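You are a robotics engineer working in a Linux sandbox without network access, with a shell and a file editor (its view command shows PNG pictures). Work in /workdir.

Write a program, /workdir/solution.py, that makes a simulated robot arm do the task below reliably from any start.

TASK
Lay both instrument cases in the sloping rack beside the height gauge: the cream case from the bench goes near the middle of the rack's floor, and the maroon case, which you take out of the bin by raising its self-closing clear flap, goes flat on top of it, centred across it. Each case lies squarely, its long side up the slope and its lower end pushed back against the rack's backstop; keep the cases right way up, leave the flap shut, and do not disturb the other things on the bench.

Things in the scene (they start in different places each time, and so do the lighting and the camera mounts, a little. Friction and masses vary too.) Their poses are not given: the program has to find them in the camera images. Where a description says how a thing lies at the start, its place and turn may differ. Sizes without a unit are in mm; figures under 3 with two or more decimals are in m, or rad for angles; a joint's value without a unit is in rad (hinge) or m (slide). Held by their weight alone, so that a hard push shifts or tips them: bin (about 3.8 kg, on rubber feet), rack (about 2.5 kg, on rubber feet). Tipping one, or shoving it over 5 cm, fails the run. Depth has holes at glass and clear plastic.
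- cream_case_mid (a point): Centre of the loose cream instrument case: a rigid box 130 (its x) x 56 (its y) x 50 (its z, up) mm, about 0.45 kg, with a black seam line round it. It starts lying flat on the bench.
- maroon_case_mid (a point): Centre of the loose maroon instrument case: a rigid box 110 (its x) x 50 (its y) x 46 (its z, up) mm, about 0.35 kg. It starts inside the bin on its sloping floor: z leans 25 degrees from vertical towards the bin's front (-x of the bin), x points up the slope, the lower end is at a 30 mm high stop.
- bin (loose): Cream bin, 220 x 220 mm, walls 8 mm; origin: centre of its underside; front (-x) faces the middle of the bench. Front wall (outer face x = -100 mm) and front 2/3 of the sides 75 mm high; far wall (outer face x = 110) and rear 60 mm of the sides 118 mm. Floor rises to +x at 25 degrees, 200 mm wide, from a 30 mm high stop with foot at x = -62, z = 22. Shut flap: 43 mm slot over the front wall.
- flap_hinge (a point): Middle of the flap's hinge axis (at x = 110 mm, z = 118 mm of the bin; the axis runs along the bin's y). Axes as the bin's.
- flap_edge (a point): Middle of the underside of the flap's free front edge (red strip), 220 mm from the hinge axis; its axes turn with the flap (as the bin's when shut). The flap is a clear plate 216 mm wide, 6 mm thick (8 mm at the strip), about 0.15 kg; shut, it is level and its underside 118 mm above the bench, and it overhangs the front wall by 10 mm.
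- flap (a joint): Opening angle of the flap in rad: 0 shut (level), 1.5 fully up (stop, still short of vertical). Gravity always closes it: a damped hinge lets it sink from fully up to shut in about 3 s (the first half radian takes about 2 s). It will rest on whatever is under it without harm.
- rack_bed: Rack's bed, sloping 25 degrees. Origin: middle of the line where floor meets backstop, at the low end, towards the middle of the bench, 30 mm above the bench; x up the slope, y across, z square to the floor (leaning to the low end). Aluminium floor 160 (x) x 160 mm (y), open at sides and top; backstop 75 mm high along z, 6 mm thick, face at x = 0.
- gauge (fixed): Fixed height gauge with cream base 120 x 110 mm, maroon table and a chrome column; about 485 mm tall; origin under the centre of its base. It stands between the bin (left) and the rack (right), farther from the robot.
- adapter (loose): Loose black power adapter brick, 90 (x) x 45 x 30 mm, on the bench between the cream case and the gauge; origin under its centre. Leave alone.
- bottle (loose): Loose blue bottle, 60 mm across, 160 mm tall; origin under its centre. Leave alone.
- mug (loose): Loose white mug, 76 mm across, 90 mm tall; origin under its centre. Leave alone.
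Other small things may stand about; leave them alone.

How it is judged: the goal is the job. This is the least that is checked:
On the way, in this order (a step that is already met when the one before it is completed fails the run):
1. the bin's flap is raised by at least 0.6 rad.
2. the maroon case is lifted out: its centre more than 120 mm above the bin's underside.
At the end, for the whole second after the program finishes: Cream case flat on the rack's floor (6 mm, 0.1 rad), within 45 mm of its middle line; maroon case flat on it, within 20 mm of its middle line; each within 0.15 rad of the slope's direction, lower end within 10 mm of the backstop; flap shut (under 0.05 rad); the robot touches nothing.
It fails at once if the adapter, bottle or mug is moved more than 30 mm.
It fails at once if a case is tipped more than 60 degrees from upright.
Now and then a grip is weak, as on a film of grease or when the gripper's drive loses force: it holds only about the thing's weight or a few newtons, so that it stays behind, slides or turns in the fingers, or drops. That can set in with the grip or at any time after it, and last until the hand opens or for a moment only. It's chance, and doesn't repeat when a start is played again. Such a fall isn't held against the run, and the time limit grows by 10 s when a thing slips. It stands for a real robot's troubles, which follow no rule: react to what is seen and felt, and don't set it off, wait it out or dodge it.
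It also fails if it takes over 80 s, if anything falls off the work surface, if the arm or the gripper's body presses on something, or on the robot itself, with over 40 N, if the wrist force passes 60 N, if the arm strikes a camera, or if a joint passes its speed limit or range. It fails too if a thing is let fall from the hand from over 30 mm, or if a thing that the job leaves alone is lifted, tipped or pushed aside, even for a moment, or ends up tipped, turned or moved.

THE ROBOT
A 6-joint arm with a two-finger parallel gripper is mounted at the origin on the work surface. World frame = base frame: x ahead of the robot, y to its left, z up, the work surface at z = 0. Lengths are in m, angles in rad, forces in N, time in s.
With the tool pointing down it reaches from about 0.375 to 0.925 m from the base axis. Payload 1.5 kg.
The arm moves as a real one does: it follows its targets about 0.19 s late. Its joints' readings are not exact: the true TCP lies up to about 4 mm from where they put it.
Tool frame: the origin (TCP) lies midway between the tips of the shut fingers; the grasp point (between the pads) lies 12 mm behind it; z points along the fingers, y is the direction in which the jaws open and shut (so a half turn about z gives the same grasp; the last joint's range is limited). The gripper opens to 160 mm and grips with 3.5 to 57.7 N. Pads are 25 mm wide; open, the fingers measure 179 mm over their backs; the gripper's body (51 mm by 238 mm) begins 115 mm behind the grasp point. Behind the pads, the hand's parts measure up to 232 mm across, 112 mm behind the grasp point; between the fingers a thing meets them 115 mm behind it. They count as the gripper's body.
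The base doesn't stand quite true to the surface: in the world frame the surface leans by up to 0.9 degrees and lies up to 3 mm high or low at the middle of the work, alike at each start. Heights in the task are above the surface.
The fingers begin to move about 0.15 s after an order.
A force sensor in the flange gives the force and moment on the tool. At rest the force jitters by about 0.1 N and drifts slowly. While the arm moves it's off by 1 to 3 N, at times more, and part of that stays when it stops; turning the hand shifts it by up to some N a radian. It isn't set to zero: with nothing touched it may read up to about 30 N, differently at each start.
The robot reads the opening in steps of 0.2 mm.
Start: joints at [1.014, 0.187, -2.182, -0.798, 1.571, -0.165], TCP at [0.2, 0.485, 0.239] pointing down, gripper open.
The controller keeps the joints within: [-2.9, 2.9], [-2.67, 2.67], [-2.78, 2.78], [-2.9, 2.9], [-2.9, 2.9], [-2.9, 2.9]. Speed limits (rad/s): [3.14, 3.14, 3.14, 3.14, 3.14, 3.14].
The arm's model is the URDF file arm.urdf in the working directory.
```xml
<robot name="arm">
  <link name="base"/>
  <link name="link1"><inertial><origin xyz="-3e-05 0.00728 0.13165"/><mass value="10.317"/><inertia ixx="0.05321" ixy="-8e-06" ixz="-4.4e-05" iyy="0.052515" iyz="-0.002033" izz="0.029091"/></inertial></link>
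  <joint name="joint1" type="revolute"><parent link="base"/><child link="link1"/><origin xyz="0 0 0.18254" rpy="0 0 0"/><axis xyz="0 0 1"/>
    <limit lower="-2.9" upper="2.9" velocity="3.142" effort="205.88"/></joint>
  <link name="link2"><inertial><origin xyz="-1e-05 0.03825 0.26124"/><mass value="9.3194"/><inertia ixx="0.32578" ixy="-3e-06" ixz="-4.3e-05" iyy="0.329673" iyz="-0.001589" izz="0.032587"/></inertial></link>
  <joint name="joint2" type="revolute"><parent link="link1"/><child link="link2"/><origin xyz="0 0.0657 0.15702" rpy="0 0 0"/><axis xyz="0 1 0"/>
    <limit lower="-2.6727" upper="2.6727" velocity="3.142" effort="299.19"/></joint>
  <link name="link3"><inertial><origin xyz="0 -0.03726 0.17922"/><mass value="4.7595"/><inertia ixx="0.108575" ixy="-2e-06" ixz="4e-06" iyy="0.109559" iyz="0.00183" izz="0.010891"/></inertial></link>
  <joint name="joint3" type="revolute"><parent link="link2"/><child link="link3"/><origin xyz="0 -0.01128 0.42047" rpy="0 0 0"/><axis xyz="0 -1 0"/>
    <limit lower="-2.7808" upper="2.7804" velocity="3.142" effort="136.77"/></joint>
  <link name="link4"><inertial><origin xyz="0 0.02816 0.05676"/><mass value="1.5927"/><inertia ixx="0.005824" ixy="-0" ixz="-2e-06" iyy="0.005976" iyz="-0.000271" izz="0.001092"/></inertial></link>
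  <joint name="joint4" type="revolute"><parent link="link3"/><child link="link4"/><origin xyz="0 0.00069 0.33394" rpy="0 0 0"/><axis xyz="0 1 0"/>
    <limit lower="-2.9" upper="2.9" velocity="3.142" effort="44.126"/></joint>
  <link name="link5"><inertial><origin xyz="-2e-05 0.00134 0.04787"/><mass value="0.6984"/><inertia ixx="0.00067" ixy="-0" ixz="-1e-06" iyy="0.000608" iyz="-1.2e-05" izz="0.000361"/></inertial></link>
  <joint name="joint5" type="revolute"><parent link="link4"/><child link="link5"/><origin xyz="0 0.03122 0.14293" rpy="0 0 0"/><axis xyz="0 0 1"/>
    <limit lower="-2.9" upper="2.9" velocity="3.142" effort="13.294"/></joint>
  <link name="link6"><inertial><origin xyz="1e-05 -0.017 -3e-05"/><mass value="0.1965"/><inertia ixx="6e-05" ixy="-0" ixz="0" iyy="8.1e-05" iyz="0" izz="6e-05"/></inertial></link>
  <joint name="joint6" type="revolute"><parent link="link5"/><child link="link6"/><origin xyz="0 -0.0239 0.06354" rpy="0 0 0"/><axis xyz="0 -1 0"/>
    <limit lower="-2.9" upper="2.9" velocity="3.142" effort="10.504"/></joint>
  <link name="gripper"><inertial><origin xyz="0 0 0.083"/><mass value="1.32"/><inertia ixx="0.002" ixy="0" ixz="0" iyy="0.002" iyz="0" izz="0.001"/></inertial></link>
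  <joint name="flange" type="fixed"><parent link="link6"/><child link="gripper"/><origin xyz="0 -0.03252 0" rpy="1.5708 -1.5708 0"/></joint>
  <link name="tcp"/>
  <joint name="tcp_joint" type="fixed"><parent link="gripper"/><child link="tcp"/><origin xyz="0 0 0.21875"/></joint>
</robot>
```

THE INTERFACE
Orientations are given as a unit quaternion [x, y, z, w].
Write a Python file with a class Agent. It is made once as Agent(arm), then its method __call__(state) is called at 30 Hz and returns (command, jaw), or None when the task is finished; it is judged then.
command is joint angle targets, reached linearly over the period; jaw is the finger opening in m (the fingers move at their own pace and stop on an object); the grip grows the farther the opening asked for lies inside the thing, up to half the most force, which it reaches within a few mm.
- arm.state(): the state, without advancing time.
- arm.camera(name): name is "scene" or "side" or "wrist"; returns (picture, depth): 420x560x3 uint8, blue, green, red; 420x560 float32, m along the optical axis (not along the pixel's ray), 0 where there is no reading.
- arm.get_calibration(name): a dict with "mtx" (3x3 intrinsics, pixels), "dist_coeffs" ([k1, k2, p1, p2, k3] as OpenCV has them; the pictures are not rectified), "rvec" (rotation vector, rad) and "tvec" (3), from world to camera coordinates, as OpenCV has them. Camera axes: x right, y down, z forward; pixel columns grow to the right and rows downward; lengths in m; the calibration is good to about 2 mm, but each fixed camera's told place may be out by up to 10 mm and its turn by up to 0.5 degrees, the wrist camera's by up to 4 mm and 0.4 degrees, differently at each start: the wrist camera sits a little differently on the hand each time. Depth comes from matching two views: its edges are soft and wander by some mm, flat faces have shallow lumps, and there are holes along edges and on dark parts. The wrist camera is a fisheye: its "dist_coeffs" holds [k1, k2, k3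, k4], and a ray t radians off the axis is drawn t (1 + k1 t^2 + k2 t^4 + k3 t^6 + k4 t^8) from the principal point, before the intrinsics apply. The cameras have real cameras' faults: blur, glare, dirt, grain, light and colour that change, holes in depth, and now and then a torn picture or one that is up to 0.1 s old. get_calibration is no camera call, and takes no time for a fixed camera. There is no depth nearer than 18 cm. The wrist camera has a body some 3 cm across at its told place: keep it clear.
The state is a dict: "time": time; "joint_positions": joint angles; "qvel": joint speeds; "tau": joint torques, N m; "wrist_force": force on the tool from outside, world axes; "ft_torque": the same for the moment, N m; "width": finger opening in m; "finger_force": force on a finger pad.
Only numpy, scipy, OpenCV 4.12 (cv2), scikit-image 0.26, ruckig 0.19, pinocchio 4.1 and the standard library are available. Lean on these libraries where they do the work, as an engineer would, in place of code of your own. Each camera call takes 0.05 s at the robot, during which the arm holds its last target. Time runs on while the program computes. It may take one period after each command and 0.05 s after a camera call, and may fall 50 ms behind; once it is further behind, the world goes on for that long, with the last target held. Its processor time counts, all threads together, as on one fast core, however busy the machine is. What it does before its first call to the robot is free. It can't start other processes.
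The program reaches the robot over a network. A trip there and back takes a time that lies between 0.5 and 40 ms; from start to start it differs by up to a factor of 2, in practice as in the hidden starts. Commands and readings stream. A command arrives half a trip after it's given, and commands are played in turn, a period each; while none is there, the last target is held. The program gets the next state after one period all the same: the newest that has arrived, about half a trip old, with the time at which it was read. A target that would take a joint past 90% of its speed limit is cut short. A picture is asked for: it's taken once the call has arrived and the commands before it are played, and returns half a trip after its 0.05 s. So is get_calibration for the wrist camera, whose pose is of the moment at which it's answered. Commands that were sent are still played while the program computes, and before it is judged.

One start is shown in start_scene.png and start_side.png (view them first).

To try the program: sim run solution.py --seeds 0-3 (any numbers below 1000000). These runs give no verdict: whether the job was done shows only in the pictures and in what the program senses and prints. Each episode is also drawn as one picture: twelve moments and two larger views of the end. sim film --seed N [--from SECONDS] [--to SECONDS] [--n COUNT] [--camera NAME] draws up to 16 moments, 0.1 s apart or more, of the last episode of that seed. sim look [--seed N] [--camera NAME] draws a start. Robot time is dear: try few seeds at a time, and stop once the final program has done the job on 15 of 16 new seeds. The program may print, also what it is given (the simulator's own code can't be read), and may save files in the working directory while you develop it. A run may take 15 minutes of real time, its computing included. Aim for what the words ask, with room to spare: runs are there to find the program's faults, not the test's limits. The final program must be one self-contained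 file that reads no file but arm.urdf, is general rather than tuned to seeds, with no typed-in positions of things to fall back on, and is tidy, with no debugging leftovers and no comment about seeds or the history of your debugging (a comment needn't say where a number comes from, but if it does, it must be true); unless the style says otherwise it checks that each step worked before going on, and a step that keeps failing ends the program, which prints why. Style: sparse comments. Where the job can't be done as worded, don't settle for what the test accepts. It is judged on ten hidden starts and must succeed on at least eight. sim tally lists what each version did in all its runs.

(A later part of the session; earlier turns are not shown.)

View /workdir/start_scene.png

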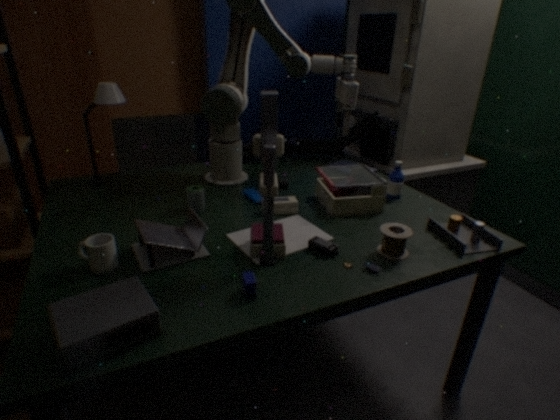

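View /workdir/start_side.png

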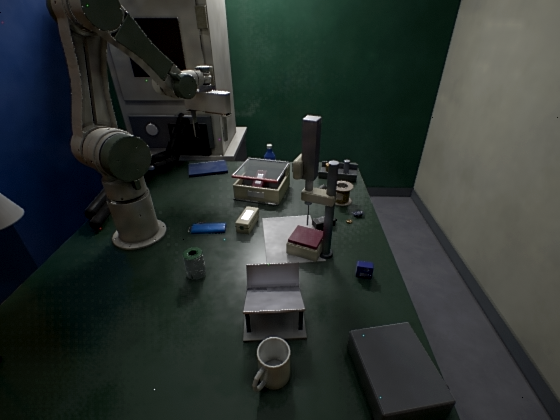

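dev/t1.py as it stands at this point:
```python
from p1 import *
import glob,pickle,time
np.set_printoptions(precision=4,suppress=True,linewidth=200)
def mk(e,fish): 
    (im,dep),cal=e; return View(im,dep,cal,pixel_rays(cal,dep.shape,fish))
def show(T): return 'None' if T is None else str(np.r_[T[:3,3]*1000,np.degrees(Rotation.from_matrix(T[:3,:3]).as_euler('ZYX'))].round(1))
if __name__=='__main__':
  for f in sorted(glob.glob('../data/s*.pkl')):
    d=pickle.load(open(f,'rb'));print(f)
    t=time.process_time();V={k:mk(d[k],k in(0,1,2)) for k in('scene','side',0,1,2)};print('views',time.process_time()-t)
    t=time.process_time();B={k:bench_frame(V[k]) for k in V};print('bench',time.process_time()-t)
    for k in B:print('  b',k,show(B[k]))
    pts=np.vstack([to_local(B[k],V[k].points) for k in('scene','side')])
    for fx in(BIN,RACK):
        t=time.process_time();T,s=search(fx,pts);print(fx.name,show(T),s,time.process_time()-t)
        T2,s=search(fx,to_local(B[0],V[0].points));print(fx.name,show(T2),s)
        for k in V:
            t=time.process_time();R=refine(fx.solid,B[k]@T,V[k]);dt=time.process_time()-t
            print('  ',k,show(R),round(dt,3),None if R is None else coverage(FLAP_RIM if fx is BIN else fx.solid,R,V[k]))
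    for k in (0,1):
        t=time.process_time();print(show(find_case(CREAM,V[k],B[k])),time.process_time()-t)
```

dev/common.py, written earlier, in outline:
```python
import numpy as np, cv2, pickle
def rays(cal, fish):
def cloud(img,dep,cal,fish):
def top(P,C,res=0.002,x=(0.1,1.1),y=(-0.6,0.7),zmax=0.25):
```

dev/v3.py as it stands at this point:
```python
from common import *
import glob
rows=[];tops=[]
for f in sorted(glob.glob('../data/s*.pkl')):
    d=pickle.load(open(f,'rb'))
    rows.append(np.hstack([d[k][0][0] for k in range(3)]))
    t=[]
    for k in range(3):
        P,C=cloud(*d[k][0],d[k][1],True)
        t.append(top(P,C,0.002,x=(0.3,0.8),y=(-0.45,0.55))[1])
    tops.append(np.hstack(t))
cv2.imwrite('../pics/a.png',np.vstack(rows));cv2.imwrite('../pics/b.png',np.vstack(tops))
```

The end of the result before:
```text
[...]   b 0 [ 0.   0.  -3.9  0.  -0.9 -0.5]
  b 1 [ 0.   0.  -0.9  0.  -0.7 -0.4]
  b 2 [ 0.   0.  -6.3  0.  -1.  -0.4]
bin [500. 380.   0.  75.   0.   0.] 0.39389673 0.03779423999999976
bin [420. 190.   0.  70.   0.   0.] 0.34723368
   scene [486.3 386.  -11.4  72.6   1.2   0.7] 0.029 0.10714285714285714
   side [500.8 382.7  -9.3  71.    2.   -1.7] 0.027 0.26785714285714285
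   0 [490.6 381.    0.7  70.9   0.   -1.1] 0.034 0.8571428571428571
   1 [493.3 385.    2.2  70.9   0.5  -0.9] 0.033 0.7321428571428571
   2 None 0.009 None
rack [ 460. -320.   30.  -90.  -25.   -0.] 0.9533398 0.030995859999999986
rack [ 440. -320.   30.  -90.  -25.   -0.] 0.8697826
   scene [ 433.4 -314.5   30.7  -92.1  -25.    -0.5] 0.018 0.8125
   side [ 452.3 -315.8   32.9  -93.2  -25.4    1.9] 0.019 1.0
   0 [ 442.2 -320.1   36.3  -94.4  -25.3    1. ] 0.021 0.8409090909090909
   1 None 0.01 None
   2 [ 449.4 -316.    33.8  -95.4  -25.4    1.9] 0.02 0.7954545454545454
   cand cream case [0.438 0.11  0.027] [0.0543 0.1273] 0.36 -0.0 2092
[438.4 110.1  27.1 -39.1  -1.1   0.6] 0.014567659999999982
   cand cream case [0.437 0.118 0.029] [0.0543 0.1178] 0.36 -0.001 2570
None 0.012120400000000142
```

```bash
cd /workdir/dev; cat > t2.py <<'E'
from t1 import *
from common import top
ims=[]
for f in sorted(glob.glob('../data/f*.pkl')):
    d=pickle.load(open(f,'rb'))
    V={k:mk(d[k],False) for k in('scene','side')};B={k:bench_frame(V[k]) for k in V}
    pts=np.vstack([to_local(B[k],V[k].points) for k in V])
    Tb,sb=search(BIN,pts);Tr,sr=search(RACK,pts)
    g=thin(pts[(pts[:,2]>0.2)&(pts[:,0]>0.5)&(pts[:,0]<1)&(abs(pts[:,1])<0.3)&(pts[:,2]<0.55)],0.01,2)
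    print(f[8:],show(Tb),round(sb,2),show(Tr),round(sr,2),g[g[:,0].argmin()])
    im=np.zeros((250,420,3),np.uint8);p=pts[(pts[:,2]>0.012)&(pts[:,2]<0.5)&(pts[:,0]>0.3)&(pts[:,0]<0.92)&(abs(pts[:,1]-0.02)<0.52)];p=p[p[:,2].argsort()]
    c=cv2.applyColorMap(np.clip(p[:,2]/0.16*255,0,255).astype(np.uint8),cv2.COLORMAP_TURBO)[:,0];c[p[:,2]>0.2]=255
    im[((0.92-p[:,0])*400).astype(int),((0.54-p[:,1])*400).astype(int)]=c
    q=to_world(Tb,np.array([[-.11,-.11,0],[.11,-.11,0],[.11,.11,0],[-.11,.11,0]]));cv2.polylines(im,[np.c_[(0.54-q[:,1])*400,(0.92-q[:,0])*400].astype(np.int32)],True,(90,90,90))
    cv2.putText(im,f[9:15],(0,12),0,0.45,(255,255,255));im[-1]=128;im[:,-1]=128
    ims.append(im)
cv2.imwrite('../pics/a.png',np.vstack([np.hstack(ims[i:i+4]) for i in range(0,20,4)]))
E
OMP_NUM_THREADS=1 python3 t2.py
```

View /workdir/pics/a.png

```text
f539425.pkl [440. 270.   0.  70.   0.   0.] 0.37 [510. -80.  30. -85. -25.  -0.] 0.97 [0.6388 0.077  0.3548]
f551603.pkl [460. 250.   0.  75.   0.   0.] 0.42 [ 410. -210.   30.  -75.  -25.    0.] 0.96 [ 0.6792 -0.0807  0.3479]
f551960.pkl [450. 170.   0.  70.   0.   0.] 0.44 [ 620. -210.   30.  -90.  -25.   -0.] 0.98 [ 0.6206 -0.1019  0.3468]
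f555185.pkl [570. 240.   0.  75.   0.   0.] 0.4 [ 410. -150.   30.  -70.  -25.    0.] 0.95 [ 0.6523 -0.051   0.3586]
f556511.pkl [450. 290.   0.  80.   0.   0.] 0.4 [ 470. -290.   30.  -70.  -25.    0.] 0.98 [ 0.6743 -0.154   0.3371]
f557120.pkl [500. 220.   0.  75.   0.   0.] 0.4 [ 390. -200.   30.  -80.  -25.    0.] 0.93 [0.6078 0.0121 0.3589]
f565569.pkl [550. -40.   0.  85.   0.   0.] 0.34 [ 430. -270.   30.  -70.  -25.    0.] 0.97 [0.7059 0.0535 0.3268]
f567553.pkl [500. 190.   0.  75.   0.   0.] 0.4 [ 490. -190.   30.  -85.  -25.   -0.] 0.97 [0.6596 0.0072 0.357 ]
f570607.pkl [500. 170.   0.  70.   0.   0.] 0.41 [ 640. -150.   30.  -90.  -25.   -0.] 0.96 [0.6822 0.022  0.3397]
f571380.pkl [560. 210.   0.  75.   0.   0.] 0.42 [ 530. -280.   30.  -95.  -25.    0.] 0.96 [ 0.6809 -0.1049  0.3474]
f571916.pkl [530. 290.   0.  70.   0.   0.] 0.37 [ 580. -210.   30.  -95.  -25.    0.] 0.99 [0.626  0.067  0.3472]
f572147.pkl [560. 310.   0.  80.   0.   0.] 0.39 [ 490. -150.   30.  -80.  -25.    0.] 0.96 [ 0.6627 -0.1023  0.3475]
f572231.pkl [620. 210.   0.  90.   0.   0.] 0.42 [ 440. -330.   30.  -75.  -25.    0.] 0.98 [ 0.5919 -0.1144  0.3483]
f573140.pkl [430. 290.   0.  80.   0.   0.] 0.39 [ 550. -210.   30.  -95.  -25.    0.] 0.96 [0.6004 0.0544 0.3567]
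f576068.pkl [650. 220.   0.  90.   0.   0.] 0.4 [ 550. -290.   30.  -85.  -25.   -0.] 0.99 [ 0.6463 -0.1424  0.3383]
f579907.pkl [590. 210.   0.  75.   0.   0.] 0.41 [ 490. -240.   30.  -80.  -25.    0.] 0.98 [ 0.607  -0.1126  0.33  ]
f580597.pkl [570. 110.   0.  95.   0.   0.] 0.41 [430. -90.  30. -75. -25.   0.] 0.9 [0.6366 0.0353 0.338 ]
f580860.pkl [500. 270.   0.  75.   0.   0.] 0.43 [ 580. -250.   30.  -70.  -25.    0.] 0.97 [ 0.6088 -0.0623  0.3473]
f588475.pkl [550. 290.   0.  65.   0.   0.] 0.41 [ 510. -150.   30.  -85.  -25.   -0.] 0.94 [ 0.618  -0.0162  0.3462]
f591394.pkl [390. 390.   0.  75.   0.   0.] 0.41 [ 440. -150.   30.  -70.  -25.    0.] 0.91 [0.716  0.0099 0.3584]
```

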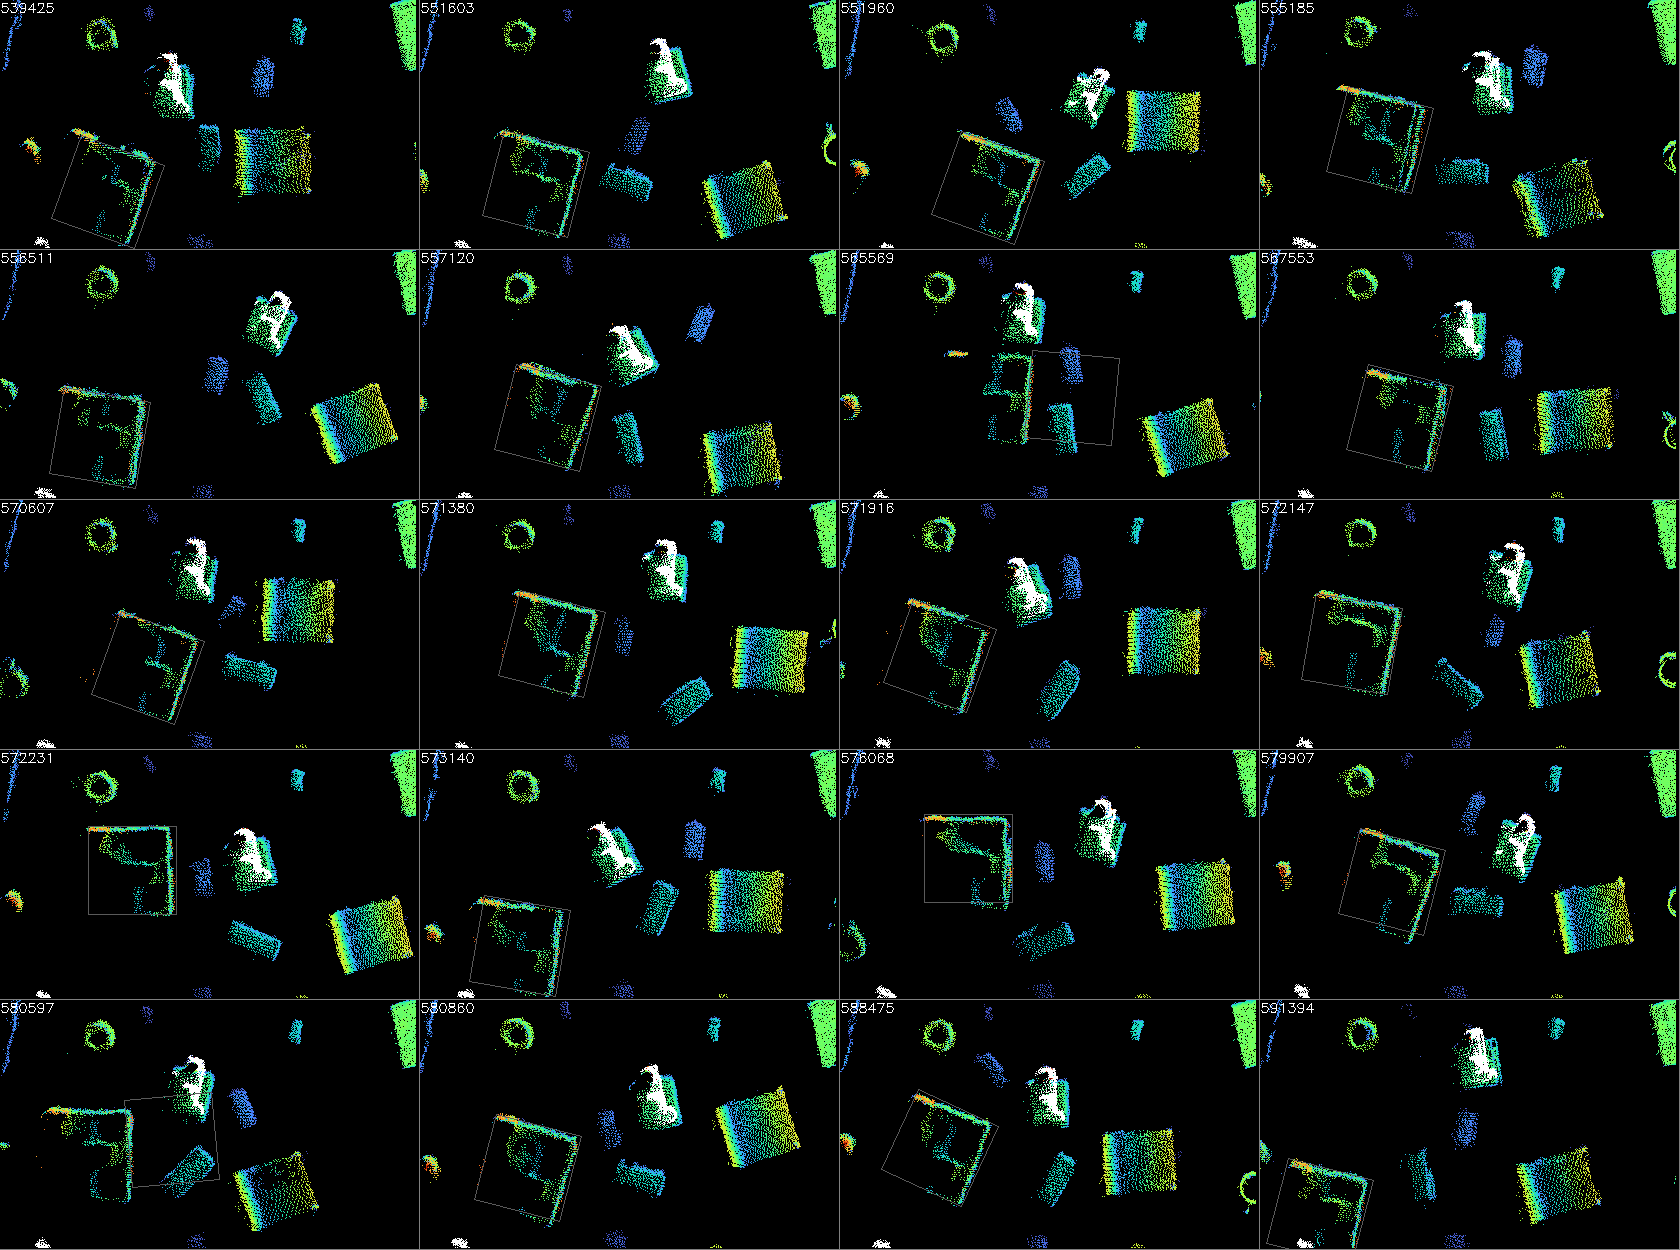

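```bash
cd /workdir/dev; cat > t3.py <<'E'
from t1 import *
m=pin.buildModelFromUrdf('../arm.urdf');da=m.createData();fid=m.getFrameId('tcp')
A=[]
for f in sorted(glob.glob('../data/f*.pkl'))[:12]:
    d=pickle.load(open(f,'rb'));q=d['st']['joint_positions']
    pin.framesForwardKinematics(m,da,q);T=da.oMf[fid].homogeneous@frame(yaw=-q[5]*-1)
    T0=da.oMf[fid].homogeneous
    for k in('scene','side'):
        v=mk(d[k],False);p=v.points;p=p[(p[:,2]>0.2)&(p[:,2]<0.9)&(p[:,0]>-0.15)&(p[:,0]<0.4)&(p[:,1]>-0.1)&(p[:,1]<0.65)]
        A.append((k,to_local(T0,p)))
J=to_local(T0,np.array([da.oMi[i].translation for i in range(2,7)]));print(J)
out=[]
for a,b in((0,2),(1,2),(0,1)):
    im=np.zeros((1000,640,3),np.uint8)
    for v in range(-20,21):
        cv2.line(im,(480+v*80 if a==0 else 320+v*80,0),(480+v*80 if a==0 else 320+v*80,1000),(60,60,60));cv2.line(im,(0,(960 if b==2 else 480)+v*80),(640,(960 if b==2 else 480)+v*80),(60,60,60))
    f=lambda P:(((960 if b==2 else 480)+P[:,b]*1600).astype(int).clip(0,999),((480 if a==0 else 320)+P[:,a]*1600).astype(int).clip(0,639))
    for k,P in A:
        if b==1:P=P[P[:,2]>-0.38]
        im[f(P)]=(255,255,0) if k=='scene' else (0,255,255)
    for y,x in zip(*f(J)):cv2.circle(im,(int(x),int(y)),5,(0,0,255),-1)
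    out.append(im)
cv2.imwrite('../pics/a.png',np.hstack(out))
E
python3 t3.py; cd ..; sim film --seed 0 2>&1 | tail -1; python3 -c "
import cv2,pickle
d=pickle.load(open('data/g0.pkl','rb'))
a=d['side'][0][0][0:170,100:280];b=d['scene'][0][0][10:180,230:410]
cv2.imwrite('pics/b.png',cv2.resize(cv2.hconcat([a,cv2.convertScaleAbs(b,alpha=1.5)]),None,fx=4,fy=4,interpolation=cv2.INTER_CUBIC))"
```

View /workdir/pics/a.png

View /workdir/pics/b.png

```text
[[-0.5099 -0.0641 -0.0986]
 [-0.4403 -0.041  -0.5128]
 [-0.2088 -0.0032 -0.2752]
 [-0.0627 -0.0104 -0.2752]
 [ 0.     -0.     -0.2513]]
picture: /workdir/pics/part_0_0.png
```

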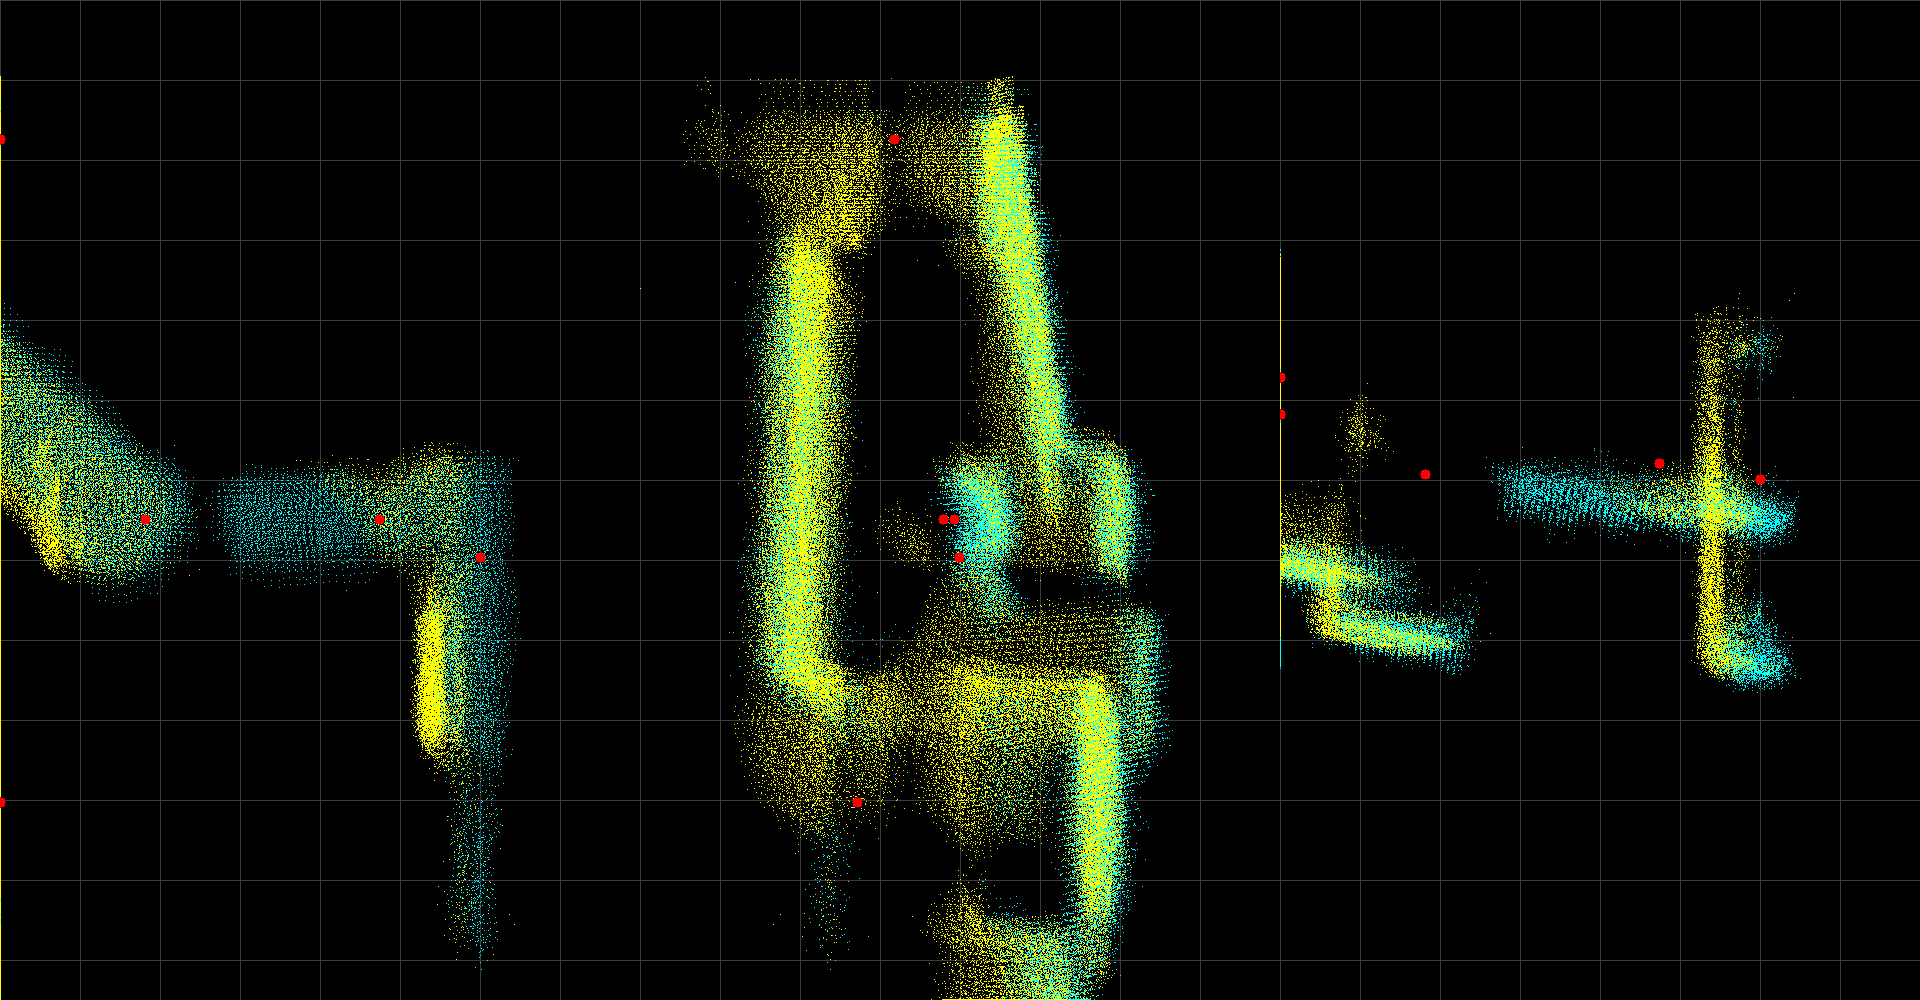

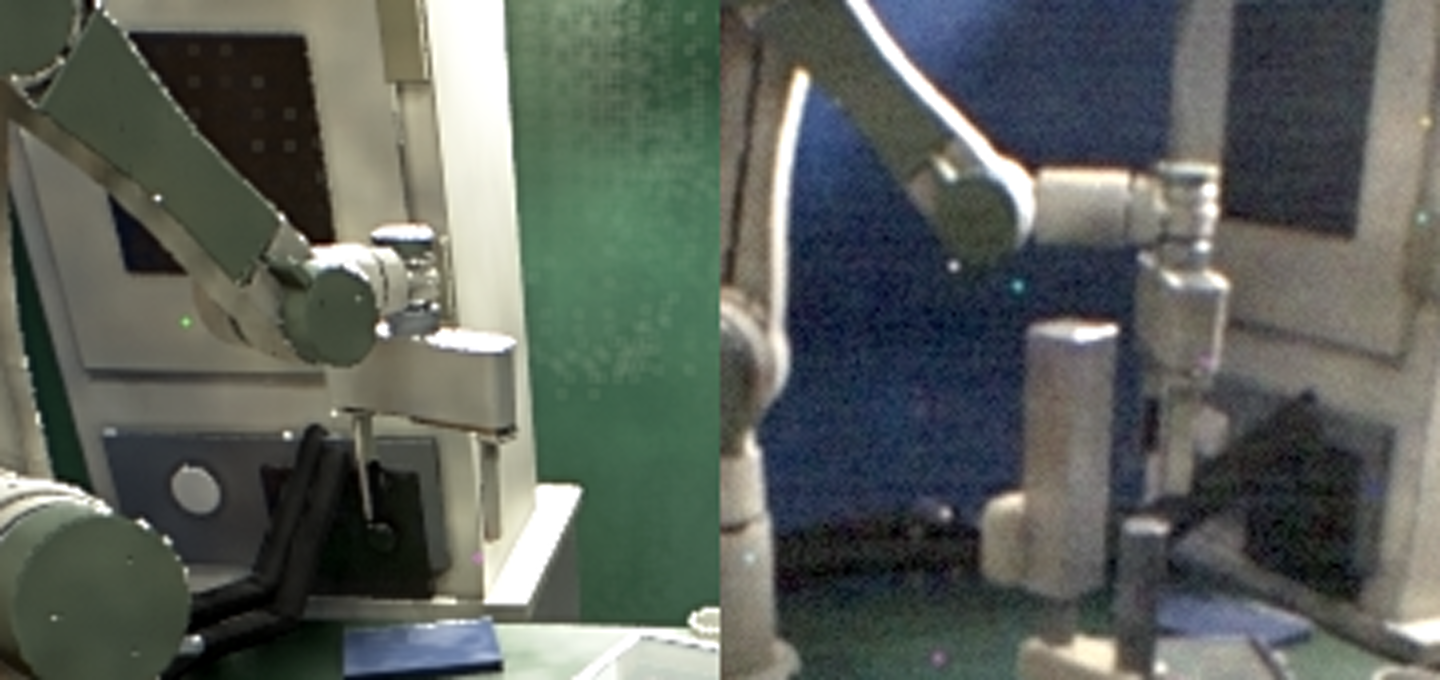

